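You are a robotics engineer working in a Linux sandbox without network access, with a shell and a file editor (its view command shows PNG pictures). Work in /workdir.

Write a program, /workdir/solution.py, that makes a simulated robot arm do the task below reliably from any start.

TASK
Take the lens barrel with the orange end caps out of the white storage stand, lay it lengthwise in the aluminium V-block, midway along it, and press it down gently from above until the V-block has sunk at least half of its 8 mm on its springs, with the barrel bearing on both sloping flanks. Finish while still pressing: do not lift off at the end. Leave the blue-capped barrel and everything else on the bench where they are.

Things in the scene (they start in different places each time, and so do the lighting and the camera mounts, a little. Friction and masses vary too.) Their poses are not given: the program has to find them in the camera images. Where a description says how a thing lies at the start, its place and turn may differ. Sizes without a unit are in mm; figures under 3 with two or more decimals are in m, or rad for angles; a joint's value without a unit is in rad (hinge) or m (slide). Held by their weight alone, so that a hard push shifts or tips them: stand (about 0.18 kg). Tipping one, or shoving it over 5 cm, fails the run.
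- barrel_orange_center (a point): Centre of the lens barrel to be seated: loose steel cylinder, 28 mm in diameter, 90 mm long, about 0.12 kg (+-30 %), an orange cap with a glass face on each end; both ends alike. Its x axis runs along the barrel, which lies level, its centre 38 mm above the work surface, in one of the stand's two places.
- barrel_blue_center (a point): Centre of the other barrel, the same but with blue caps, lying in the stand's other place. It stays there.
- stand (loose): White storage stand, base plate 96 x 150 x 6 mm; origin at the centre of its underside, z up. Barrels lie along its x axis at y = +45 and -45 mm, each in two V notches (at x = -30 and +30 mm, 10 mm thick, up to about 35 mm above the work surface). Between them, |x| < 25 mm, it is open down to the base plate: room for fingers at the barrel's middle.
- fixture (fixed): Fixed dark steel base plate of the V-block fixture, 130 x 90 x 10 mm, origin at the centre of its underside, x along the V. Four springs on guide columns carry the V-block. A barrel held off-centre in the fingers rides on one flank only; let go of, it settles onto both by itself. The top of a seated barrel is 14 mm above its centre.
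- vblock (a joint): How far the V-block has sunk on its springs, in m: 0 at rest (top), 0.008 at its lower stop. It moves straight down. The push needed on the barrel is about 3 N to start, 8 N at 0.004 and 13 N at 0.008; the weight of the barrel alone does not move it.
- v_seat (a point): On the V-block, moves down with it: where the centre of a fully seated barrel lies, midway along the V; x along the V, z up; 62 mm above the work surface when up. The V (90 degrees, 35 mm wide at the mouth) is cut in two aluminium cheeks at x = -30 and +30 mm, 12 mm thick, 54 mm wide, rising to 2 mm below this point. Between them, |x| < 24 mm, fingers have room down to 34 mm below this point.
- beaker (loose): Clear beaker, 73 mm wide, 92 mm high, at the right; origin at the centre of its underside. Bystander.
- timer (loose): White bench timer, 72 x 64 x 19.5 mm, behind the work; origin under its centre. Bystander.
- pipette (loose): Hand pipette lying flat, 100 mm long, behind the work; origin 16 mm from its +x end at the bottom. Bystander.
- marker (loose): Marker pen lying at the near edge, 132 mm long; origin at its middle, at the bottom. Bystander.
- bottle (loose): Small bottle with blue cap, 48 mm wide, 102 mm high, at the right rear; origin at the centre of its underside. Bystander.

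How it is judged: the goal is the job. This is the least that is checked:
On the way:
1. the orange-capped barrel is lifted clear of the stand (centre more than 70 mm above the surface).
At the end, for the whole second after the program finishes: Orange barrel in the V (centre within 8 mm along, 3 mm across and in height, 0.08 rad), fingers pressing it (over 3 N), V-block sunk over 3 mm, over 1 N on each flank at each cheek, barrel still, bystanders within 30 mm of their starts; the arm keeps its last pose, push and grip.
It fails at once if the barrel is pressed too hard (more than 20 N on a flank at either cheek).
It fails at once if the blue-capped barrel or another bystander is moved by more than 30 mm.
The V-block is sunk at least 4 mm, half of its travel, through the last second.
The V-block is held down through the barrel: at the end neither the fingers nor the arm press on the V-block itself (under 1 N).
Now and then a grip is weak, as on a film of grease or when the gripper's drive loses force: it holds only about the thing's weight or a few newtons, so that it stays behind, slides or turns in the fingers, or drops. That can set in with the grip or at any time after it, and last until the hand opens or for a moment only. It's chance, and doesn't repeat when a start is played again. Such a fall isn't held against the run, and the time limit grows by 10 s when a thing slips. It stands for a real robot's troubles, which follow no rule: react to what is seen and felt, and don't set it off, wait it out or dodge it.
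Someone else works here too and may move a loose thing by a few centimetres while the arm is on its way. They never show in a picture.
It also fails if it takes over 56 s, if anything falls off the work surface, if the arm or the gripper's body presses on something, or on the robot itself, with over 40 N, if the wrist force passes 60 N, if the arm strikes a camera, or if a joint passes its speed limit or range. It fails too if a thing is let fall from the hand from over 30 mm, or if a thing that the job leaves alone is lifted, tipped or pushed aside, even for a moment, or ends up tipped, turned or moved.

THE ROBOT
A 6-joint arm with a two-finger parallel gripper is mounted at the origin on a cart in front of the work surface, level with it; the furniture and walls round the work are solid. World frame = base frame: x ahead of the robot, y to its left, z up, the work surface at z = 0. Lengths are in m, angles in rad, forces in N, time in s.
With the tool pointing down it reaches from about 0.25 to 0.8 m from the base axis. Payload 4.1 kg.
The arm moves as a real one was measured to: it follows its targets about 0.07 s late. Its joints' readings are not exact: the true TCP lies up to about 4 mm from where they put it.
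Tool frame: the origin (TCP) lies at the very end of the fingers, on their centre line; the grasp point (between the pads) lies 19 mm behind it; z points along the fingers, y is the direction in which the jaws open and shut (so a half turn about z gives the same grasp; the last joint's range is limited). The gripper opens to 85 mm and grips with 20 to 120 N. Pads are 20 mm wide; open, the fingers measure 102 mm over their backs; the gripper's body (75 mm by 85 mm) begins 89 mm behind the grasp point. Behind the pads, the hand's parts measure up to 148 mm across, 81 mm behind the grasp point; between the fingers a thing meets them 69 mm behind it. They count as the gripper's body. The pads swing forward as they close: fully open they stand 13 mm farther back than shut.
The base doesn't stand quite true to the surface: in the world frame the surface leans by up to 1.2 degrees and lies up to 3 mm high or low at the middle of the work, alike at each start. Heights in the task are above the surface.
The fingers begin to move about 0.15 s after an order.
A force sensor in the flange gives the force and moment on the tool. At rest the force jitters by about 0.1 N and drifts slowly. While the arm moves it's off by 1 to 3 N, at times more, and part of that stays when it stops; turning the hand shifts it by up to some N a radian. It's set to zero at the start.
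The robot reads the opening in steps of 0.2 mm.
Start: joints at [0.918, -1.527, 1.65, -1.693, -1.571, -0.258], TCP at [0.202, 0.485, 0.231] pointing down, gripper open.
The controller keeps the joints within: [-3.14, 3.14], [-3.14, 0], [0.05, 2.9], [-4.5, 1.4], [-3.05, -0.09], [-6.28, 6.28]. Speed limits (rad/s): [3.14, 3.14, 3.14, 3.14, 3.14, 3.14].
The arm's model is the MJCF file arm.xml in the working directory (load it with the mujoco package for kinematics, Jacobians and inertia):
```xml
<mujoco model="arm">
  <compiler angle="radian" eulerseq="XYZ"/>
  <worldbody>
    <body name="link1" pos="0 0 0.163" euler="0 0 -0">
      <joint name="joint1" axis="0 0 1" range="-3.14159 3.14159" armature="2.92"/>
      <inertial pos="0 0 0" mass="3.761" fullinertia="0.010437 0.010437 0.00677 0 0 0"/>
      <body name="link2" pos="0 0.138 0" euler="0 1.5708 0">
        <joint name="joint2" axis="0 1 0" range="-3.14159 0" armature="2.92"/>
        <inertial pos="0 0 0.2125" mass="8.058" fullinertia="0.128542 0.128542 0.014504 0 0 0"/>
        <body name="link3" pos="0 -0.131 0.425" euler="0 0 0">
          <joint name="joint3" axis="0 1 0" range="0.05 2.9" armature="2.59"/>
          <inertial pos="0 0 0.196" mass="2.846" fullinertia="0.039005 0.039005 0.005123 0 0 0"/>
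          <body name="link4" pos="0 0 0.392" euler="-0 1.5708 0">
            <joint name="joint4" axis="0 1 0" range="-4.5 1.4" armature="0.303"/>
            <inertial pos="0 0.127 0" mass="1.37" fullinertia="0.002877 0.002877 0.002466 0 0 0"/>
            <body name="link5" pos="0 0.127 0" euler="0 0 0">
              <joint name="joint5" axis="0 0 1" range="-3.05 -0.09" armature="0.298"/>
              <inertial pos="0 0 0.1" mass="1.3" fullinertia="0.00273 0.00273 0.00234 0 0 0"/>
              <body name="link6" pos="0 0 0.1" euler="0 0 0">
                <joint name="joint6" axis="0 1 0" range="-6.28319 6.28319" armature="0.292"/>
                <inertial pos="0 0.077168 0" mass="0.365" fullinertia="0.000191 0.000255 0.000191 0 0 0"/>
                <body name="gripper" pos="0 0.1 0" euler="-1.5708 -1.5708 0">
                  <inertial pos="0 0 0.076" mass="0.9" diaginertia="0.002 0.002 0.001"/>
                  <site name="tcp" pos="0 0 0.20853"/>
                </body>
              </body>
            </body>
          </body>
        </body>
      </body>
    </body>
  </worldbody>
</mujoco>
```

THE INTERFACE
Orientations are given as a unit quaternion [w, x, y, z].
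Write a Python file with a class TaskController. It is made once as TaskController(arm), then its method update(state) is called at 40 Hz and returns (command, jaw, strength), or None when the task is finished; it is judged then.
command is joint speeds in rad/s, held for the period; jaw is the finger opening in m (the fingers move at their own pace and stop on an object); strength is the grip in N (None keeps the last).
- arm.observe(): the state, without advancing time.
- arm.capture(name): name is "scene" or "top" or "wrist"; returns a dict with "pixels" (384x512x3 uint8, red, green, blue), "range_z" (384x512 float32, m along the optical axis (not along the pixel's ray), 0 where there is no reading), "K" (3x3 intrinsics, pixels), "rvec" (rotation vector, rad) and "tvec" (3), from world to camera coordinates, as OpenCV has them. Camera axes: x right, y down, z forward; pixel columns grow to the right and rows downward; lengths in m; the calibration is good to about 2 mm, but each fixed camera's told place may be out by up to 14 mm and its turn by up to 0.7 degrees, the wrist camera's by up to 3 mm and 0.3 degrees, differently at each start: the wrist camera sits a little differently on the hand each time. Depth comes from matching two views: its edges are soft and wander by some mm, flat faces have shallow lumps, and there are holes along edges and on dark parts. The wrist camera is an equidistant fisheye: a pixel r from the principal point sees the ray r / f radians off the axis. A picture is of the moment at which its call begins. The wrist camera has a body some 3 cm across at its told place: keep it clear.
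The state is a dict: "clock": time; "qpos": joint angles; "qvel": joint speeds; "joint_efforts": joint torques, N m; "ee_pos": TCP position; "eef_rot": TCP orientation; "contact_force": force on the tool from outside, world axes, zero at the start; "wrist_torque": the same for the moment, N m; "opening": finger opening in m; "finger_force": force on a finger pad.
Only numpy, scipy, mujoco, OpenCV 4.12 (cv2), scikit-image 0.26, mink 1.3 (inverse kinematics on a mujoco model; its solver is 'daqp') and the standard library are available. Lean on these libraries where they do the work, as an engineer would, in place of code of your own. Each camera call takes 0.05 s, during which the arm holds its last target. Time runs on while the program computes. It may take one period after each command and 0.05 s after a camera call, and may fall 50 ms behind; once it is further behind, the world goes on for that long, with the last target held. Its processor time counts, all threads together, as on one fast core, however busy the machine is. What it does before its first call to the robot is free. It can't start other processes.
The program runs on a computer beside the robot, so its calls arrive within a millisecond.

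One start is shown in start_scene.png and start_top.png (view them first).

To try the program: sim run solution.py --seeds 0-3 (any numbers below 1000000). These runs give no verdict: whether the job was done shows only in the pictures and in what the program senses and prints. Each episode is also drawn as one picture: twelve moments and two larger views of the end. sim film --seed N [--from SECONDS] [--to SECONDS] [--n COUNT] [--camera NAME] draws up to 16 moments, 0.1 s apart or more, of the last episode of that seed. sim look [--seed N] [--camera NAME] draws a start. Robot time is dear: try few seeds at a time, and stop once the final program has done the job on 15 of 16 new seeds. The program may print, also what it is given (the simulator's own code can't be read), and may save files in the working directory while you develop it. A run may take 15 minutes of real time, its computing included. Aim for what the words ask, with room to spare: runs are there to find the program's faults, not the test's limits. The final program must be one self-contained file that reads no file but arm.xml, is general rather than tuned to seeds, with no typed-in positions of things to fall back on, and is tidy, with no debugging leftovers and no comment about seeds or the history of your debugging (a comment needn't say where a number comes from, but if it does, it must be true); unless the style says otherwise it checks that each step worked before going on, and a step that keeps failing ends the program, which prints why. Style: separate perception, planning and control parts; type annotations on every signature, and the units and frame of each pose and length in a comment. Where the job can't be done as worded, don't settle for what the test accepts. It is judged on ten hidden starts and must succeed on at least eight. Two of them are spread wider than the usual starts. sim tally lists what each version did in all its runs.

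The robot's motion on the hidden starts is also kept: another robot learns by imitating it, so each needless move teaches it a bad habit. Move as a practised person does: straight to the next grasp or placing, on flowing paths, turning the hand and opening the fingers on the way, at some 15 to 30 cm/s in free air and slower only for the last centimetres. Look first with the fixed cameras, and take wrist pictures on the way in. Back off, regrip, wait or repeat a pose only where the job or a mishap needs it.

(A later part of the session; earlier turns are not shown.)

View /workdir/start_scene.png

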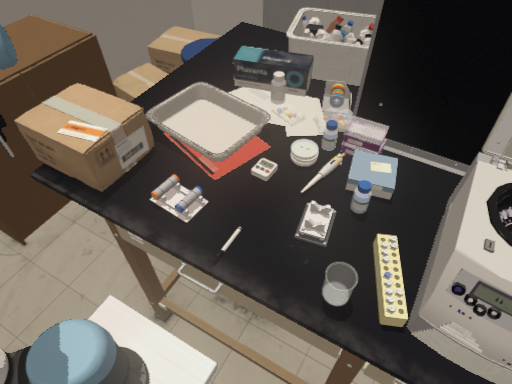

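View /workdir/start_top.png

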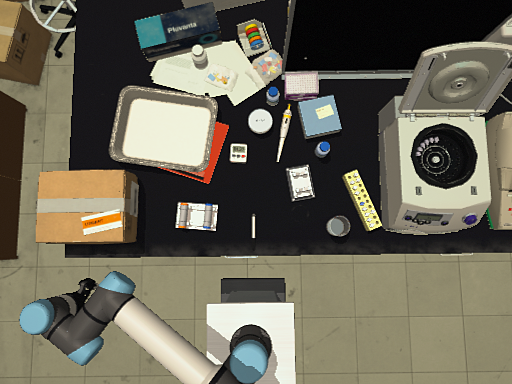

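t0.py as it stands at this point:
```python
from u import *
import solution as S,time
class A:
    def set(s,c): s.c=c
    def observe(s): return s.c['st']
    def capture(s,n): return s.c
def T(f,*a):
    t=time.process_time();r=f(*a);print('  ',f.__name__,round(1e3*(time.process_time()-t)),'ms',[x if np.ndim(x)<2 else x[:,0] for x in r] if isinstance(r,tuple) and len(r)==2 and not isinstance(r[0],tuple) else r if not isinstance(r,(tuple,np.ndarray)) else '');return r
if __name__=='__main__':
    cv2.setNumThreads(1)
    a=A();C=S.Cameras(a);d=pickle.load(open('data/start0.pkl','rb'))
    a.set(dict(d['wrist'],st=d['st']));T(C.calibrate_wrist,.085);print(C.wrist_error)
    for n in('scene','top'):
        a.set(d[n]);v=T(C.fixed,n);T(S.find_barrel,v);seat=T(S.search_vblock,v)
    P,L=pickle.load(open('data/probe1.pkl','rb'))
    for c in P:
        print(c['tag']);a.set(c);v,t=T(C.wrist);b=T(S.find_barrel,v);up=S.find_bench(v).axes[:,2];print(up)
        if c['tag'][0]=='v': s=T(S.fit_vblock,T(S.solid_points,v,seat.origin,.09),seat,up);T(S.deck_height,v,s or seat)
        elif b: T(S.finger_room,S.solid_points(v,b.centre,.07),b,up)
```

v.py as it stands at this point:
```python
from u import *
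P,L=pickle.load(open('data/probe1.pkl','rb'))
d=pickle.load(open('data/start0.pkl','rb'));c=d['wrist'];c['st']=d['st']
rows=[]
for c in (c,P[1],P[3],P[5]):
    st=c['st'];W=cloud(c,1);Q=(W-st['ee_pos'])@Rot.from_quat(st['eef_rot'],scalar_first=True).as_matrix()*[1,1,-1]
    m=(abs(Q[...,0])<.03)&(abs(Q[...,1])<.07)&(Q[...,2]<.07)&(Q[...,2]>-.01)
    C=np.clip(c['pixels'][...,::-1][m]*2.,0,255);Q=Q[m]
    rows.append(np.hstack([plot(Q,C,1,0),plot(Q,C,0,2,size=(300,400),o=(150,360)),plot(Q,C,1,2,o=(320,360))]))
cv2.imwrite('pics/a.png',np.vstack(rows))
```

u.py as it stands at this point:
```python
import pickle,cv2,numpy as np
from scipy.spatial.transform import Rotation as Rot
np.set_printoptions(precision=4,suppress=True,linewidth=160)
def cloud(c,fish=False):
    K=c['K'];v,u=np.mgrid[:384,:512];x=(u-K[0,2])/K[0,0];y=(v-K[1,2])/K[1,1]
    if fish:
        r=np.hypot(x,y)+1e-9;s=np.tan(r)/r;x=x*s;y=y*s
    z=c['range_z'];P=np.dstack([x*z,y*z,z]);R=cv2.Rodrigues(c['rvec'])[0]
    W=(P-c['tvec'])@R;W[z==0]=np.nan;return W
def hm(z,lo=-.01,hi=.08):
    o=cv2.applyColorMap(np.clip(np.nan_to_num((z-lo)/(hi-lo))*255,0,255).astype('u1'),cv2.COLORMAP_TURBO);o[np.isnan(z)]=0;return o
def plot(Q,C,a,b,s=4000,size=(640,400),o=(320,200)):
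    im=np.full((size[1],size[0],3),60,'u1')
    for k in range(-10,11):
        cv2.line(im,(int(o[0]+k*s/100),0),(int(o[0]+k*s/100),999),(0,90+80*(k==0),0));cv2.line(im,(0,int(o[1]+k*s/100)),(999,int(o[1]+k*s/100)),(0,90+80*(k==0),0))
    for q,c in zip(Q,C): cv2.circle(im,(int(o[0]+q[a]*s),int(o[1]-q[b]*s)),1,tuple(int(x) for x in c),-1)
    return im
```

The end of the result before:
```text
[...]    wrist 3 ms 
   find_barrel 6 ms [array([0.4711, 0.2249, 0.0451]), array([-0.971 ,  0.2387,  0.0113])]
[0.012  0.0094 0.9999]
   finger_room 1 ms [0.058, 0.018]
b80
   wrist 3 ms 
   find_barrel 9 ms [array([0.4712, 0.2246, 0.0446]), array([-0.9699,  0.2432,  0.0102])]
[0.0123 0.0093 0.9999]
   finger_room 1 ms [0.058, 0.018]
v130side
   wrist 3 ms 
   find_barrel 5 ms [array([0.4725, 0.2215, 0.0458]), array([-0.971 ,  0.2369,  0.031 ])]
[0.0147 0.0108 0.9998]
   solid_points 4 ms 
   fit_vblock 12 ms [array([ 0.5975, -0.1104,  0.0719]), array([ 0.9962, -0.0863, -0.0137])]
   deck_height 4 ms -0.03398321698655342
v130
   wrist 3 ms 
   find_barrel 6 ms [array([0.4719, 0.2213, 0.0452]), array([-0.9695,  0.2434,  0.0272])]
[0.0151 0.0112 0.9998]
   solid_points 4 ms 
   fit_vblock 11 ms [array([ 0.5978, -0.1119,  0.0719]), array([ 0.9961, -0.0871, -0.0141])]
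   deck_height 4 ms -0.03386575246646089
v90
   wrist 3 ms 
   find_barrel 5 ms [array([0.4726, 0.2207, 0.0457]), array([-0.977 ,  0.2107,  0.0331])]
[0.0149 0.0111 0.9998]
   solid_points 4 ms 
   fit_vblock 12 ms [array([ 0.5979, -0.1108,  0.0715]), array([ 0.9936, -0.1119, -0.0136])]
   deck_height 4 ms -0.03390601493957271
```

```bash
cd /workdir; cat > v.py <<'E'
from t0 import *
import sys
a=A();C=S.Cameras(a);d=pickle.load(open('data/start0.pkl','rb'))
a.set(d['top']);v=C.fixed('top');caps=S.find_caps(v);print(caps)
def tr(f,e,arg):
    if f.f_code.co_name=='fit_barrel':
        if e=='return': print(f.f_lineno,{k:(v.sum() if k=='body' else v) for k,v in f.f_locals.items() if k in('first','second','body','scatter','length_error')})
        return tr
sys.settrace(tr);S.find_barrel(v)
E
python v.py
cat > ev.py <<'E'
from u import *
import sys
P,L,E,cal=pickle.load(open(sys.argv[1],'rb'))
for i,n,ms,r in E:
    st=P[i]['st']
    if isinstance(r,tuple): r=[x if np.ndim(x)<2 else x[:,2 if n=='find_bench' else 0] for x in r]
    print(i,P[i]['name'],round(st['clock'],2),st['ee_pos'],n,ms,r)
if len(sys.argv)>2:
    t0,t1,k=map(float,sys.argv[2:5])
    for st,p,j in [l for l in L if t0<=l[0]['clock']<=t1][::int(k)]: print(f"{st['clock']:.3f}",st['ee_pos'],(p[:3]-st['ee_pos']),st['contact_force'].round(1),j,round(st['opening'],4),round(st['finger_force'],1))
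E
cat solution.py rec.txt > dev.py; sim run dev.py --seeds 0; python ev.py $(ls -t data/r*|head -1) 1.5 30 3
```

```text
[array([0.518 , 0.2155, 0.0528]), array([0.4372, 0.2392, 0.0431])]
221 {'first': array([0.518 , 0.2155, 0.0528]), 'second': array([0.4372, 0.2392, 0.0431]), 'body': np.int64(68), 'scatter': np.float64(0.005286174032029946), 'length_error': np.float64(0.0031930550207111275)}
seed 0: ran (18.27 s, 0.09 s of it while the program computed)
  peaks (forces smoothed over 0.04 s; joint_speed as a share of its limit): {'wrist_N': 9.04, 'joint_speed': 0.2}
  printed:
    4.6 s: the fingers did not close on the barrel; looking for it again.
    7.5 s: the fingers did not close on the barrel; looking for it again.
    10.5 s: the fingers did not close on the barrel; looking for it again.
    13.4 s: the fingers did not close on the barrel; looking for it again.
    16.4 s: the fingers did not close on the barrel; looking for it again.
    Stopped: after 5 attempts, the fingers did not close on the barrel.
    data/r14655_1b.pkl t= 16.9167 cal [-1.3  2.2  0. ]
seed 0 drawn, picture: /workdir/pics/film_3_0.png
1 run
1 top 0.05 [0.2019 0.4846 0.2312] find_barrel 4 None
1 top 0.05 [0.2019 0.4846 0.2312] find_bench 0 [array([0.    , 0.    , 0.0235]), array([0.0256, 0.0126, 0.9996])]
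1 top 0.05 [0.2019 0.4846 0.2312] search_vblock 124 [array([ 0.6014, -0.1094,  0.0715]), array([ 0.9911, -0.1309, -0.0237])]
2 scene 0.19 [0.2019 0.4846 0.2312] find_barrel 4 [array([0.4652, 0.224 , 0.0482]), array([ 0.9841, -0.1473, -0.0995])]
3 wrist 1.57 [0.3558 0.3325 0.2312] find_bench 0 [array([0.    , 0.    , 0.0179]), array([0.0148, 0.0099, 0.9998])]
3 wrist 1.57 [0.3558 0.3325 0.2312] find_barrel 4 [array([0.4697, 0.2269, 0.046 ]), array([-0.972 ,  0.2349,  0.0075])]
4 wrist 2.57 [0.4692 0.227  0.1069] find_barrel 55 [array([0.4711, 0.2246, 0.0448]), array([-0.9714,  0.2367,  0.0157])]
4 wrist 2.57 [0.4692 0.227  0.1069] finger_room 0 [0.058, 0.018]
5 wrist 4.82 [0.4718 0.2251 0.085 ] find_barrel 20 [array([0.4713, 0.2248, 0.0447]), array([-0.9721,  0.2342,  0.0127])]
6 wrist 5.12 [0.4717 0.2251 0.0849] find_barrel 12 [array([0.4713, 0.225 , 0.0447]), array([-0.9712,  0.2379,  0.0155])]
7 wrist 5.52 [0.4719 0.2253 0.0848] find_barrel 16 [array([0.4713, 0.2248, 0.0446]), array([-0.9724,  0.2329,  0.0106])]
7 wrist 5.52 [0.4719 0.2253 0.0848] finger_room 0 [0.058, 0.018]
8 wrist 7.77 [0.472  0.2252 0.0848] find_barrel 12 [array([0.4714, 0.225 , 0.0447]), array([-0.9719,  0.235 ,  0.0127])]
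9 wrist 8.07 [0.4719 0.2252 0.0846] find_barrel 24 [array([0.4714, 0.225 , 0.0447]), array([-0.9719,  0.2351,  0.0109])]
10 wrist 8.47 [0.472  0.2253 0.0847] find_barrel 7 [array([0.4715, 0.2249, 0.0447]), array([-0.9727,  0.2316,  0.0139])]
10 wrist 8.47 [0.472  0.2253 0.0847] finger_room 0 [0.058, 0.018]
11 wrist 10.72 [0.4721 0.2253 0.0849] find_barrel 20 [array([0.4714, 0.2251, 0.0447]), array([-0.9715,  0.2369,  0.0118])]
12 wrist 11.02 [0.4721 0.2253 0.0847] find_barrel 20 [array([0.4715, 0.2251, 0.0447]), array([-0.9718,  0.2356,  0.0108])]
13 wrist 11.42 [0.4721 0.2254 0.0847] find_barrel 16 [array([0.4716, 0.2251, 0.0447]), array([-0.9724,  0.233 ,  0.0123])]
13 wrist 11.42 [0.4721 0.2254 0.0847] finger_room 0 [0.058, 0.018]
14 wrist 13.67 [0.4723 0.2255 0.0848] find_barrel 19 [array([0.4716, 0.2251, 0.0447]), array([-0.9728,  0.231 ,  0.0146])]
15 wrist 13.97 [0.4722 0.2255 0.0847] find_barrel 12 [array([0.4716, 0.2253, 0.0447]), array([-0.9721,  0.2344,  0.0129])]
16 wrist 14.37 [0.4722 0.2256 0.0847] find_barrel 37 [array([0.4717, 0.2253, 0.0447]), array([-0.9721,  0.2341,  0.0128])]
16 wrist 14.37 [0.4722 0.2256 0.0847] finger_room 0 [0.058, 0.018]
17 wrist 16.62 [0.4724 0.2257 0.0849] find_barrel 20 [array([0.4718, 0.2256, 0.0446]), array([-0.9732,  0.2297,  0.0121])]
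18 wrist 16.92 [0.4723 0.2257 0.0847] find_barrel 24 [array([0.4718, 0.2255, 0.0447]), array([-0.9735,  0.2285,  0.013 ])]
1.517 [0.3453 0.3429 0.2312] [ 0.0183 -0.0184 -0.    ] [ 3.5 -0.8 -0.2] 0.058 0.058 0.0
1.642 [0.3674 0.3209 0.2311] [ 0.0114 -0.0115 -0.    ] [ 5.  -2.7  0.5] 0.058 0.058 0.0
1.717 [0.3769 0.3115 0.2311] [ 0.0164 -0.0163 -0.0012] [ 3.3 -0.3 -0.4] 0.058 0.058 0.0
1.792 [0.391  0.2978 0.2301] [ 0.016  -0.0159 -0.0037] [ 3.  -2.5 -0.4] 0.058 0.058 0.0
1.867 [0.4048 0.2843 0.2271] [ 0.0147 -0.0145 -0.007 ] [ 4.5 -3.3  0.2] 0.058 0.058 0.0
1.942 [0.4175 0.272  0.2213] [ 0.0132 -0.0128 -0.0105] [ 5.5 -3.9  0.2] 0.058 0.058 0.0
2.017 [0.4291 0.2611 0.2125] [ 0.0116 -0.011  -0.0138] [ 4.4 -4.3  0.8] 0.058 0.058 0.0
2.092 [0.4392 0.2517 0.2008] [ 0.0099 -0.0091 -0.0165] [ 4.7 -4.4  0.2] 0.058 0.058 0.0
2.167 [0.4479 0.2439 0.1868] [ 0.0081 -0.0072 -0.0183] [ 4.2 -4.9  0. ] 0.058 0.058 0.0
2.242 [0.455  0.2377 0.1712] [ 0.0064 -0.0054 -0.0191] [ 5.2 -5.8  0.6] 0.058 0.058 0.0
2.317 [0.4605 0.2331 0.1549] [ 0.0047 -0.0036 -0.0188] [ 4.5 -4.8  1.2] 0.058 0.058 0.0
2.392 [0.4646 0.2299 0.1387] [ 0.0032 -0.0021 -0.0174] [ 4.5 -6.2 -0.6] 0.058 0.058 0.0
2.467 [0.4673 0.228  0.1237] [ 0.0019 -0.0009 -0.0151] [ 5.  -5.5 -0.2] 0.058 0.058 0.0
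2.542 [0.4688 0.2272 0.1107] [ 0.0009 -0.0001 -0.012 ] [ 3.7 -5.9 -0.4] 0.058 0.058 0.0
2.667 [0.4695 0.227  0.098 ] [ 0.0006  0.0001 -0.0067] [ 4.5 -5.6  0.9] 0.058 0.058 0.0
2.742 [0.4702 0.227  0.0925] [ 0.0005 -0.0006 -0.0076] [ 4.6 -5.2 -0.5] 0.058 0.058 0.0
2.817 [0.4706 0.2265 0.0859] [ 0.0006 -0.001  -0.0078] [ 4.7 -5.7  0.3] 0.058 0.058 0.0
2.892 [0.4712 0.2257 0.0792] [ 0.0003 -0.0008 -0.0088] [ 4.8 -6.3  0.6] 0.058 0.058 0.0
2.967 [0.4715 0.2251 0.0718] [-0.0001 -0.0003 -0.0103] [ 5.  -5.5  0.8] 0.058 0.058 0.0
3.042 [0.4715 0.2249 0.063 ] [-0.0003 -0.0002 -0.0113] [ 4.9 -5.4  1.1] 0.058 0.058 0.0
3.117 [0.4713 0.2248 0.0534] [-0.0002 -0.0001 -0.0109] [ 5.  -5.8 -0.4] 0.058 0.058 0.0
3.192 [0.4711 0.2246 0.0441] [-0.0001 -0.0001 -0.0091] [ 4.6 -6.4  0.1] 0.058 0.058 0.0
3.267 [0.4709 0.2245 0.0363] [ 0.     -0.     -0.0064] [ 4.8 -5.8  0.3] 0.058 0.058 0.0
3.342 [0.4707 0.2245 0.0307] [ 0.0001  0.     -0.0033] [ 4.5 -6.2 -0.7] 0.058 0.058 0.0
3.417 [0.4707 0.2244 0.0277] [ 0.0001  0.     -0.0009] [ 4.1 -5.9 -0.4] 0.0 0.058 0.0
3.492 [0.4707 0.2244 0.0268] [0.0001 0.     0.    ] [ 4.  -5.4  0.2] 0.0 0.058 0.0
3.567 [0.4708 0.2245 0.0268] [ 0. -0.  0.] [ 4.1 -5.5  0.2] 0.0 0.0556 0.0
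3.642 [0.4709 0.2245 0.0268] [-0. -0. -0.] [ 4.1 -5.6 -0.1] 0.0 0.0446 0.0
3.717 [0.4708 0.2245 0.0268] [-0.  0.  0.] [ 4.  -5.4 -0.1] 0.0 0.0332 0.0
3.792 [0.471  0.2244 0.0271] [-0.0001  0.     -0.0003] [ 0.7 -7.8 10.6] 0.0 0.0238 61.0
3.867 [0.4711 0.2245 0.0272] [-0.0002  0.     -0.0004] [ 1.8 -7.4  7.6] 0.0 0.0238 60.6
3.942 [0.471  0.2245 0.0272] [-0.0002  0.     -0.0004] [ 1.8 -7.3  7.5] 0.058 0.0238 60.6
4.017 [0.4711 0.2244 0.0272] [-0.0002  0.     -0.0004] [ 1.6 -7.3  7.6] 0.058 0.0238 60.6
4.092 [0.4709 0.2245 0.027 ] [-0.0001  0.     -0.0002] [ 4.3 -5.7 -0. ] 0.058 0.0298 0.0
4.167 [0.4709 0.2245 0.0269] [-0.     -0.      0.0003] [ 4.4 -5.9  0.2] 0.058 0.0409 0.0
4.242 [0.4708 0.2245 0.0272] [0.0001 0.0001 0.0043] [ 4.8 -6.2 -0.1] 0.058 0.0521 0.0
4.317 [0.4706 0.2245 0.0308] [0.0005 0.0002 0.011 ] [ 4.4 -5.5 -2.2] 0.058 0.058 0.0
4.392 [0.4706 0.2245 0.0398] [0.0006 0.0002 0.0161] [ 4.  -5.3 -2.1] 0.058 0.058 0.0
4.467 [0.471  0.2247 0.0532] [0.0004 0.0002 0.0167] [ 4.7 -5.2 -1.4] 0.058 0.058 0.0
4.542 [0.4715 0.2249 0.0674] [0.0001 0.0001 0.0127] [ 5.1 -4.9 -0.5] 0.058 0.058 0.0
4.617 [0.4719 0.2251 0.0785] [-0.0002 -0.      0.0059] [ 4.1 -6.1  0.5] 0.058 0.058 0.0
4.692 [0.472  0.2251 0.084 ] [-0.0004 -0.0001  0.0008] [ 4.5 -6.   0.6] 0.058 0.058 0.0
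4.767 [0.4719 0.2251 0.085 ] [-0.0002 -0.0001 -0.0002] [ 4.5 -6.  -0.7] 0.058 0.058 0.0
4.892 [0.4717 0.2251 0.0849] [-0.0001 -0.     -0.0001] [ 4.7 -5.8 -1. ] 0.058 0.058 0.0
4.967 [0.4717 0.2251 0.0849] [-0. -0. -0.] [ 4.7 -5.8 -0.7] 0.058 0.058 0.0
5.042 [0.4717 0.2251 0.0849] [-0. -0. -0.] [ 4.5 -6.  -0.8] 0.058 0.058 0.0
5.117 [0.4717 0.2251 0.0849] [-0. -0. -0.] [ 4.6 -5.8 -0.8] 0.058 0.058 0.0
5.242 [0.4717 0.2251 0.0849] [ 0.  0. -0.] [ 4.5 -5.8 -0.8] 0.058 0.058 0.0
5.317 [0.4717 0.2251 0.0849] [ 0.      0.0001 -0.0001] [ 4.6 -5.9 -0.9] 0.058 0.058 0.0
5.392 [0.4718 0.2251 0.0848] [ 0.0001  0.0001 -0.0001] [ 4.5 -5.7 -0.8] 0.058 0.058 0.0
5.467 [0.4718 0.2252 0.0848] [ 0.0001  0.0001 -0.0001] [ 4.5 -5.8 -0.7] 0.058 0.058 0.0
5.592 [0.4719 0.2253 0.0847] [ 0.      0.     -0.0001] [ 4.4 -5.9 -0.9] 0.058 0.058 0.0
5.667 [0.4719 0.2254 0.0846] [-0.0001 -0.0001 -0.0015] [ 4.9 -6.  -0.2] 0.058 0.058 0.0
5.742 [0.472  0.2253 0.0835] [-0.0002 -0.0002 -0.0042] [ 5.1 -6.1  0.6] 0.058 0.058 0.0
5.817 [0.472  0.2252 0.08  ] [-0.0003 -0.0002 -0.0072] [ 4.6 -5.7  0.7] 0.058 0.058 0.0
5.892 [0.4719 0.2251 0.074 ] [-0.0003 -0.0002 -0.0097] [ 4.9 -6.7  1. ] 0.058 0.058 0.0
5.967 [0.4718 0.225  0.0659] [-0.0003 -0.0001 -0.0111] [ 5.3 -5.9  1.5] 0.058 0.058 0.0
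6.042 [0.4716 0.2249 0.0564] [-0.0003 -0.0001 -0.0112] [ 4.9 -6.1  0.6] 0.058 0.058 0.0
6.117 [0.4714 0.2248 0.0469] [-0.0002 -0.0001 -0.0098] [ 4.5 -5.7 -0.2] 0.058 0.058 0.0
6.192 [0.4711 0.2247 0.0384] [-0.     -0.0001 -0.0073] [ 4.7 -6.6 -0.1] 0.058 0.058 0.0
6.267 [0.471  0.2246 0.032 ] [ 0.0001 -0.     -0.0043] [ 4.1 -6.1 -0.7] 0.058 0.058 0.0
6.342 [0.471  0.2246 0.0283] [ 0.      0.     -0.0016] [ 4.9 -5.6 -0.3] 0.0 0.058 0.0
6.417 [0.4709 0.2245 0.0267] [ 0.0001  0.     -0.0001] [ 4.5 -5.8 -0.2] 0.0 0.058 0.0
6.492 [0.471  0.2246 0.0265] [0.0001 0.     0.0001] [ 4.7 -5.8  0.3] 0.0 0.058 0.0
6.567 [0.4711 0.2246 0.0266] [-0. -0.  0.] [ 4.6 -6.   0.1] 0.0 0.0484 0.0
6.642 [0.4711 0.2246 0.0266] [-0. -0.  0.] [ 4.7 -5.9  0.4] 0.0 0.0372 0.0
6.717 [0.4711 0.2245 0.0266] [-0.  0. -0.] [ 1.2 -8.1 12. ] 0.0 0.026 24.1
6.792 [0.4713 0.2245 0.027 ] [-0.0002  0.     -0.0004] [ 1.9 -7.2  7.7] 0.0 0.0238 60.6
6.867 [0.4713 0.2245 0.027 ] [-0.0002  0.     -0.0004] [ 1.8 -7.2  7.5] 0.058 0.0238 60.6
6.942 [0.4713 0.2246 0.027 ] [-0.0002  0.     -0.0004] [ 1.8 -7.1  7.5] 0.058 0.0238 60.6
7.017 [0.4713 0.2245 0.027 ] [-0.0002  0.     -0.0003] [ 4.3 -6.  -0.7] 0.058 0.0263 23.9
7.092 [0.4711 0.2246 0.0267] [-0. -0. -0.] [ 4.1 -5.7  0. ] 0.058 0.0372 0.0
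7.167 [0.471  0.2246 0.0267] [0.0001 0.     0.0025] [ 4.4 -5.6  0.1] 0.058 0.0484 0.0
7.242 [0.4709 0.2246 0.0288] [0.0004 0.0001 0.0087] [ 5.2 -5.4 -2.3] 0.058 0.0575 0.0
7.317 [0.4708 0.2246 0.0359] [0.0006 0.0002 0.0148] [ 4.9 -5.8 -1.8] 0.058 0.058 0.0
7.392 [0.4711 0.2248 0.0482] [0.0005 0.0002 0.0171] [ 4.4 -5.5 -0.2] 0.058 0.058 0.0
7.467 [0.4716 0.2249 0.0627] [0.0002 0.0001 0.0145] [ 4.6 -5.2 -0.4] 0.058 0.058 0.0
7.542 [0.472  0.2251 0.0751] [-0.0001 -0.      0.0083] [ 4.7 -5.   0. ] 0.058 0.058 0.0
7.617 [0.4723 0.2252 0.0826] [-0.0004 -0.0001  0.002 ] [ 4.9 -5.7  0.3] 0.058 0.058 0.0
7.692 [0.4722 0.2252 0.0848] [-0.0003 -0.0001 -0.0002] [ 5.  -5.4 -0.3] 0.058 0.058 0.0
7.767 [0.472  0.2252 0.0848] [-0.0001 -0.     -0.0002] [ 5.1 -5.4 -0.9] 0.058 0.058 0.0
7.892 [0.4719 0.2252 0.0846] [-0. -0. -0.] [ 5.2 -5.5 -0.7] 0.058 0.058 0.0
7.967 [0.472  0.2252 0.0846] [-0. -0. -0.] [ 5.  -5.6 -0.8] 0.058 0.058 0.0
8.042 [0.4719 0.2252 0.0846] [-0. -0. -0.] [ 5.  -5.4 -0.8] 0.058 0.058 0.0
8.167 [0.4719 0.2252 0.0846] [-0. -0. -0.] [ 5.1 -5.5 -0.7] 0.058 0.058 0.0
8.242 [0.4719 0.2252 0.0847] [-0.  0. -0.] [ 5.  -5.5 -0.6] 0.058 0.058 0.0
8.317 [0.4719 0.2252 0.0846] [0.     0.0001 0.    ] [ 5.  -5.4 -0.6] 0.058 0.058 0.0
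8.392 [0.472  0.2252 0.0847] [0.     0.0001 0.    ] [ 4.8 -5.8 -0.5] 0.058 0.058 0.0
8.467 [0.472  0.2253 0.0847] [ 0.  0. -0.] [ 4.8 -5.7 -0.5] 0.058 0.058 0.0
8.592 [0.4721 0.2253 0.0847] [-0.     -0.     -0.0008] [ 5.  -5.7 -0.5] 0.058 0.058 0.0
8.667 [0.4721 0.2254 0.084 ] [-0.0001 -0.0001 -0.0031] [ 4.6 -6.  -0.3] 0.058 0.058 0.0
8.742 [0.4721 0.2253 0.0814] [-0.0002 -0.0001 -0.0061] [ 5.  -5.7  0.5] 0.058 0.058 0.0
8.817 [0.4721 0.2252 0.0763] [-0.0003 -0.0001 -0.0089] [ 4.3 -5.2 -0. ] 0.058 0.058 0.0
8.892 [0.472  0.2252 0.0689] [-0.0003 -0.0002 -0.0108] [ 4.3 -6.2  0.5] 0.058 0.058 0.0
8.967 [0.4718 0.2251 0.0597] [-0.0003 -0.0002 -0.0113] [ 4.3 -6.9  1. ] 0.058 0.058 0.0
9.042 [0.4716 0.225  0.0501] [-0.0002 -0.0001 -0.0105] [ 4.3 -6.   0.3] 0.058 0.058 0.0
9.117 [0.4714 0.2248 0.0412] [-0.0001 -0.0001 -0.0083] [ 4.3 -6.3  0.3] 0.058 0.058 0.0
9.192 [0.4712 0.2247 0.034 ] [ 0.     -0.     -0.0053] [ 4.8 -7.  -0.1] 0.058 0.058 0.0
9.267 [0.4711 0.2247 0.0293] [ 0.0001  0.     -0.0024] [ 4.9 -5.6  0.3] 0.058 0.058 0.0
9.342 [0.4711 0.2247 0.0271] [ 0.0001  0.     -0.0004] [ 5.3 -5.5 -0.2] 0.0 0.058 0.0
9.417 [0.4711 0.2247 0.0266] [0.0001 0.     0.0001] [ 5.  -5.7 -0.2] 0.0 0.058 0.0
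9.492 [0.4712 0.2247 0.0267] [-0. -0.  0.] [ 4.9 -5.8 -0.3] 0.0 0.0521 0.0
9.567 [0.4712 0.2247 0.0267] [-0. -0.  0.] [ 5.  -5.8 -0.1] 0.0 0.0409 0.0
9.642 [0.4712 0.2247 0.0267] [-0. -0. -0.] [ 5.1 -5.9 -0.2] 0.0 0.0295 0.0
9.717 [0.4714 0.2247 0.0271] [-0.0002  0.     -0.0004] [ 1.9 -7.7  7.2] 0.0 0.0238 60.6
9.792 [0.4714 0.2247 0.0271] [-0.0002  0.     -0.0004] [ 2.4 -7.5  7.2] 0.058 0.0238 60.6
9.867 [0.4714 0.2247 0.0271] [-0.0002  0.     -0.0004] [ 3.7 -7.4  4.8] 0.058 0.0238 60.7
9.942 [0.4714 0.2247 0.027 ] [-0.0002  0.     -0.0003] [ 5.  -6.7 -0.9] 0.058 0.0253 37.5
10.017 [0.4712 0.2247 0.0268] [-0.     -0.     -0.0001] [ 4.3 -6.5 -0.2] 0.058 0.035 0.0
10.092 [0.4712 0.2247 0.0268] [-0.     -0.      0.0011] [ 4.5 -6.3 -0.1] 0.058 0.0464 0.0
10.167 [0.4711 0.2247 0.0277] [0.0003 0.0001 0.0064] [ 4.6 -5.7 -1.4] 0.058 0.057 0.0
10.242 [0.4709 0.2247 0.033 ] [0.0005 0.0002 0.013 ] [ 3.9 -5.  -1.4] 0.058 0.058 0.0
10.317 [0.4711 0.2248 0.0438] [0.0006 0.0002 0.0169] [ 4.4 -6.6 -1.5] 0.058 0.058 0.0
10.392 [0.4716 0.225  0.0579] [0.0003 0.0002 0.0159] [ 4.6 -5.3 -1.4] 0.058 0.058 0.0
10.467 [0.472  0.2252 0.0715] [0.     0.     0.0106] [ 5.5 -5.2  0.2] 0.058 0.058 0.0
10.542 [0.4724 0.2253 0.0809] [-0.0003 -0.0001  0.0038] [ 5.2 -6.2  1. ] 0.058 0.058 0.0
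10.617 [0.4724 0.2254 0.0846] [-0.0004 -0.0001  0.0001] [ 4.9 -6.   0.4] 0.058 0.058 0.0
10.692 [0.4722 0.2253 0.0849] [-0.0002 -0.0001 -0.0002] [ 5.1 -5.9 -0.3] 0.058 0.058 0.0
10.817 [0.4721 0.2253 0.0847] [-0. -0. -0.] [ 4.7 -5.9 -0.3] 0.058 0.058 0.0
10.892 [0.4721 0.2253 0.0847] [-0. -0. -0.] [ 4.8 -5.9  0.1] 0.058 0.058 0.0
10.967 [0.4721 0.2253 0.0847] [-0. -0. -0.] [ 4.7 -5.8 -0.1] 0.058 0.058 0.0
11.092 [0.4721 0.2253 0.0847] [-0. -0. -0.] [ 4.8 -5.7 -0.1] 0.058 0.058 0.0
11.167 [0.4721 0.2253 0.0847] [-0.  0. -0.] [ 4.6 -5.8 -0.3] 0.058 0.058 0.0
11.242 [0.4721 0.2253 0.0847] [ 0.  0. -0.] [ 4.7 -5.8 -0.5] 0.058 0.058 0.0
11.317 [0.4721 0.2254 0.0847] [ 0.  0. -0.] [ 4.4 -6.1 -0.5] 0.058 0.058 0.0
11.392 [0.4721 0.2254 0.0847] [ 0.  0. -0.] [ 4.5 -5.9 -0.3] 0.058 0.058 0.0
11.517 [0.4721 0.2255 0.0847] [-0.     -0.     -0.0004] [ 4.5 -5.8 -0.5] 0.058 0.058 0.0
11.592 [0.4722 0.2255 0.0844] [-0.0001 -0.     -0.0022] [ 4.5 -5.6  0.2] 0.058 0.058 0.0
11.667 [0.4722 0.2255 0.0826] [-0.0002 -0.0001 -0.0051] [ 4.6 -6.2  0.5] 0.058 0.058 0.0
11.742 [0.4722 0.2254 0.0784] [-0.0003 -0.0001 -0.0081] [ 5.  -7.   0.8] 0.058 0.058 0.0
11.817 [0.4722 0.2254 0.0716] [-0.0003 -0.0001 -0.0103] [ 4.3 -6.1  0.7] 0.058 0.058 0.0
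11.892 [0.472  0.2253 0.0629] [-0.0003 -0.0001 -0.0113] [ 5.3 -6.6  0. ] 0.058 0.058 0.0
11.967 [0.4718 0.2252 0.0533] [-0.0002 -0.0001 -0.0109] [ 4.7 -6.  -0.4] 0.058 0.058 0.0
12.042 [0.4715 0.2251 0.044 ] [-0.0001 -0.0001 -0.0091] [ 4.4 -5.8 -0.4] 0.058 0.058 0.0
12.117 [0.4713 0.225  0.0361] [ 0.     -0.0001 -0.0063] [ 5.1 -5.9 -0.1] 0.058 0.058 0.0
12.192 [0.4712 0.2249 0.0305] [ 0.0001  0.     -0.0033] [ 4.8 -6.  -0.7] 0.058 0.058 0.0
12.267 [0.4712 0.2249 0.0276] [ 0.0001  0.     -0.0009] [ 3.9 -5.5 -0.5] 0.0 0.058 0.0
12.342 [0.4712 0.2249 0.0267] [0.0001 0.     0.    ] [ 4.3 -5.3  0.2] 0.0 0.058 0.0
12.417 [0.4713 0.2249 0.0266] [ 0.     -0.      0.0001] [ 4.  -5.3  0.1] 0.0 0.0556 0.0
12.492 [0.4713 0.2249 0.0267] [ 0. -0.  0.] [ 4.4 -5.3  0.5] 0.0 0.0446 0.0
12.567 [0.4713 0.2249 0.0267] [-0. -0. -0.] [ 4.4 -5.3  0.2] 0.0 0.0332 0.0
12.642 [0.4715 0.2249 0.027 ] [-0.0002  0.     -0.0003] [ 0.8 -7.2 10.6] 0.0 0.0238 61.0
12.717 [0.4716 0.2249 0.0271] [-0.0003  0.     -0.0004] [ 1.9 -6.8  7.5] 0.0 0.0238 60.6
12.792 [0.4715 0.2249 0.0271] [-0.0002  0.     -0.0004] [ 2.1 -6.7  7.6] 0.058 0.0238 60.6
12.867 [0.4715 0.2248 0.0271] [-0.0002  0.0001 -0.0004] [ 2.  -7.   7.6] 0.058 0.0238 60.6
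12.942 [0.4714 0.2249 0.0269] [-0.0001  0.     -0.0002] [ 4.5 -5.8  0. ] 0.058 0.0298 0.0
13.017 [0.4713 0.2249 0.0267] [-0.     -0.      0.0003] [ 4.9 -5.8  0.2] 0.058 0.0409 0.0
13.092 [0.4712 0.2249 0.0271] [0.0002 0.0001 0.0043] [ 4.8 -5.6 -0.5] 0.058 0.0521 0.0
13.167 [0.4711 0.2249 0.0306] [0.0004 0.0002 0.011 ] [ 3.9 -5.7 -1.4] 0.058 0.058 0.0
13.242 [0.4711 0.225  0.0396] [0.0006 0.0002 0.0161] [ 4.1 -5.9 -2.5] 0.058 0.058 0.0
13.317 [0.4715 0.2251 0.053 ] [0.0005 0.0002 0.0168] [ 4.5 -6.2 -0.6] 0.058 0.058 0.0
13.392 [0.472  0.2253 0.0673] [0.0001 0.0001 0.0127] [ 5.  -6.   0.1] 0.058 0.058 0.0
13.467 [0.4724 0.2255 0.0784] [-0.0002 -0.      0.006 ] [ 3.9 -5.7  0.9] 0.058 0.058 0.0
13.542 [0.4725 0.2256 0.0839] [-0.0004 -0.0001  0.0008] [ 4.7 -5.1  0.2] 0.058 0.058 0.0
13.617 [0.4724 0.2255 0.0849] [-0.0002 -0.0001 -0.0002] [ 4.9 -6.  -0.7] 0.058 0.058 0.0
13.742 [0.4722 0.2255 0.0848] [-0.     -0.     -0.0001] [ 5.1 -6.2 -0.8] 0.058 0.058 0.0
13.817 [0.4722 0.2255 0.0847] [-0. -0. -0.] [ 5.2 -6.2 -0.8] 0.058 0.058 0.0
13.892 [0.4722 0.2255 0.0847] [-0. -0. -0.] [ 5.2 -6.  -0.9] 0.058 0.058 0.0
13.967 [0.4722 0.2255 0.0847] [ 0. -0. -0.] [ 5.  -6.2 -0.8] 0.058 0.058 0.0
14.092 [0.4722 0.2255 0.0847] [-0.  0. -0.] [ 5.  -6.1 -0.9] 0.058 0.058 0.0
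14.167 [0.4722 0.2255 0.0847] [-0.  0. -0.] [ 5.  -5.9 -0.6] 0.058 0.058 0.0
14.242 [0.4722 0.2255 0.0847] [-0.      0.0001 -0.    ] [ 5.  -6.  -0.6] 0.058 0.058 0.0
14.317 [0.4722 0.2256 0.0847] [-0.  0. -0.] [ 4.8 -6.  -0.6] 0.058 0.058 0.0
14.442 [0.4722 0.2257 0.0847] [-0.      0.     -0.0001] [ 5.  -6.2 -0.7] 0.058 0.058 0.0
14.517 [0.4722 0.2257 0.0845] [-0.     -0.     -0.0014] [ 4.8 -6.1 -0.3] 0.058 0.058 0.0
14.592 [0.4723 0.2257 0.0834] [-0.0001 -0.0001 -0.0041] [ 4.8 -6.  -0.3] 0.058 0.058 0.0
14.667 [0.4723 0.2257 0.08  ] [-0.0002 -0.0001 -0.0071] [ 4.8 -5.5  0.8] 0.058 0.058 0.0
14.742 [0.4723 0.2256 0.0741] [-0.0003 -0.0001 -0.0097] [ 4.7 -6.2  0.6] 0.058 0.058 0.0
14.817 [0.4722 0.2256 0.066 ] [-0.0003 -0.0002 -0.0112] [ 4.3 -5.7  0.9] 0.058 0.058 0.0
14.892 [0.4719 0.2255 0.0565] [-0.0003 -0.0001 -0.0112] [ 4.5 -6.3  0. ] 0.058 0.058 0.0
14.967 [0.4717 0.2254 0.047 ] [-0.0002 -0.0001 -0.0098] [ 4.1 -5.9  0.5] 0.058 0.058 0.0
15.042 [0.4715 0.2252 0.0385] [-0.     -0.0001 -0.0073] [ 3.8 -6.1 -0.1] 0.058 0.058 0.0
15.117 [0.4713 0.2251 0.0321] [ 0.0001  0.     -0.0043] [ 4.4 -5.5 -0.1] 0.058 0.058 0.0
15.192 [0.4713 0.2251 0.0284] [ 0.0001  0.     -0.0016] [ 5.2 -5.6  0.3] 0.0 0.058 0.0
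15.267 [0.4713 0.2251 0.0268] [ 0.0001  0.     -0.0001] [ 4.7 -6.   0. ] 0.0 0.058 0.0
15.342 [0.4713 0.2251 0.0266] [0.0001 0.     0.0001] [ 4.7 -6.   0.1] 0.0 0.058 0.0
15.417 [0.4714 0.2251 0.0267] [0. 0. 0.] [ 4.4 -6.2  0.1] 0.0 0.0484 0.0
15.492 [0.4714 0.2251 0.0267] [-0. -0. -0.] [ 4.6 -6.1 -0. ] 0.0 0.0372 0.0
15.567 [0.4714 0.2251 0.0267] [-0.      0.0001 -0.    ] [ 1.9 -8.1 11.4] 0.0 0.026 24.0
15.642 [0.4716 0.2251 0.0271] [-0.0002  0.     -0.0004] [ 2.6 -7.5  7.6] 0.0 0.0238 60.6
15.717 [0.4716 0.2251 0.0271] [-0.0002  0.     -0.0004] [ 2.7 -7.3  7.5] 0.058 0.0238 60.6
15.792 [0.4716 0.2251 0.0271] [-0.0002  0.     -0.0004] [ 2.8 -7.3  7.4] 0.058 0.0238 60.6
15.867 [0.4716 0.2251 0.0271] [-0.0002  0.     -0.0004] [ 5.3 -5.8 -0.7] 0.058 0.0263 23.9
15.942 [0.4715 0.2251 0.0268] [-0. -0. -0.] [ 5.  -5.3 -0. ] 0.058 0.0372 0.0
16.017 [0.4713 0.2251 0.0268] [0.0001 0.     0.0025] [ 4.9 -5.5 -0.3] 0.058 0.0484 0.0
16.092 [0.4712 0.2251 0.0289] [0.0004 0.0001 0.0087] [ 4.9 -5.2 -1.4] 0.058 0.0575 0.0
16.167 [0.4711 0.2252 0.036 ] [0.0006 0.0002 0.0148] [ 4.7 -6.1 -2. ] 0.058 0.058 0.0
16.242 [0.4714 0.2253 0.0483] [0.0005 0.0002 0.0171] [ 5.1 -6.3 -1.4] 0.058 0.058 0.0
16.317 [0.4719 0.2255 0.0627] [0.0002 0.0001 0.0145] [ 4.7 -5.7 -0. ] 0.058 0.058 0.0
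16.392 [0.4724 0.2257 0.0752] [-0.0001 -0.      0.0083] [ 4.  -6.7  0.5] 0.058 0.058 0.0
16.467 [0.4726 0.2258 0.0827] [-0.0004 -0.0001  0.002 ] [ 4.7 -6.   0.8] 0.058 0.058 0.0
16.542 [0.4726 0.2258 0.0848] [-0.0003 -0.0001 -0.0001] [ 4.9 -5.7 -0.5] 0.058 0.058 0.0
16.617 [0.4724 0.2257 0.0849] [-0.0001 -0.     -0.0002] [ 4.9 -5.7 -0.8] 0.058 0.058 0.0
16.742 [0.4723 0.2257 0.0847] [-0. -0. -0.] [ 4.7 -5.6 -0.8] 0.058 0.058 0.0
16.817 [0.4723 0.2257 0.0847] [-0. -0. -0.] [ 4.8 -5.5 -1. ] 0.058 0.058 0.0
16.892 [0.4723 0.2257 0.0847] [-0. -0. -0.] [ 4.9 -5.6 -1. ] 0.058 0.058 0.0
```

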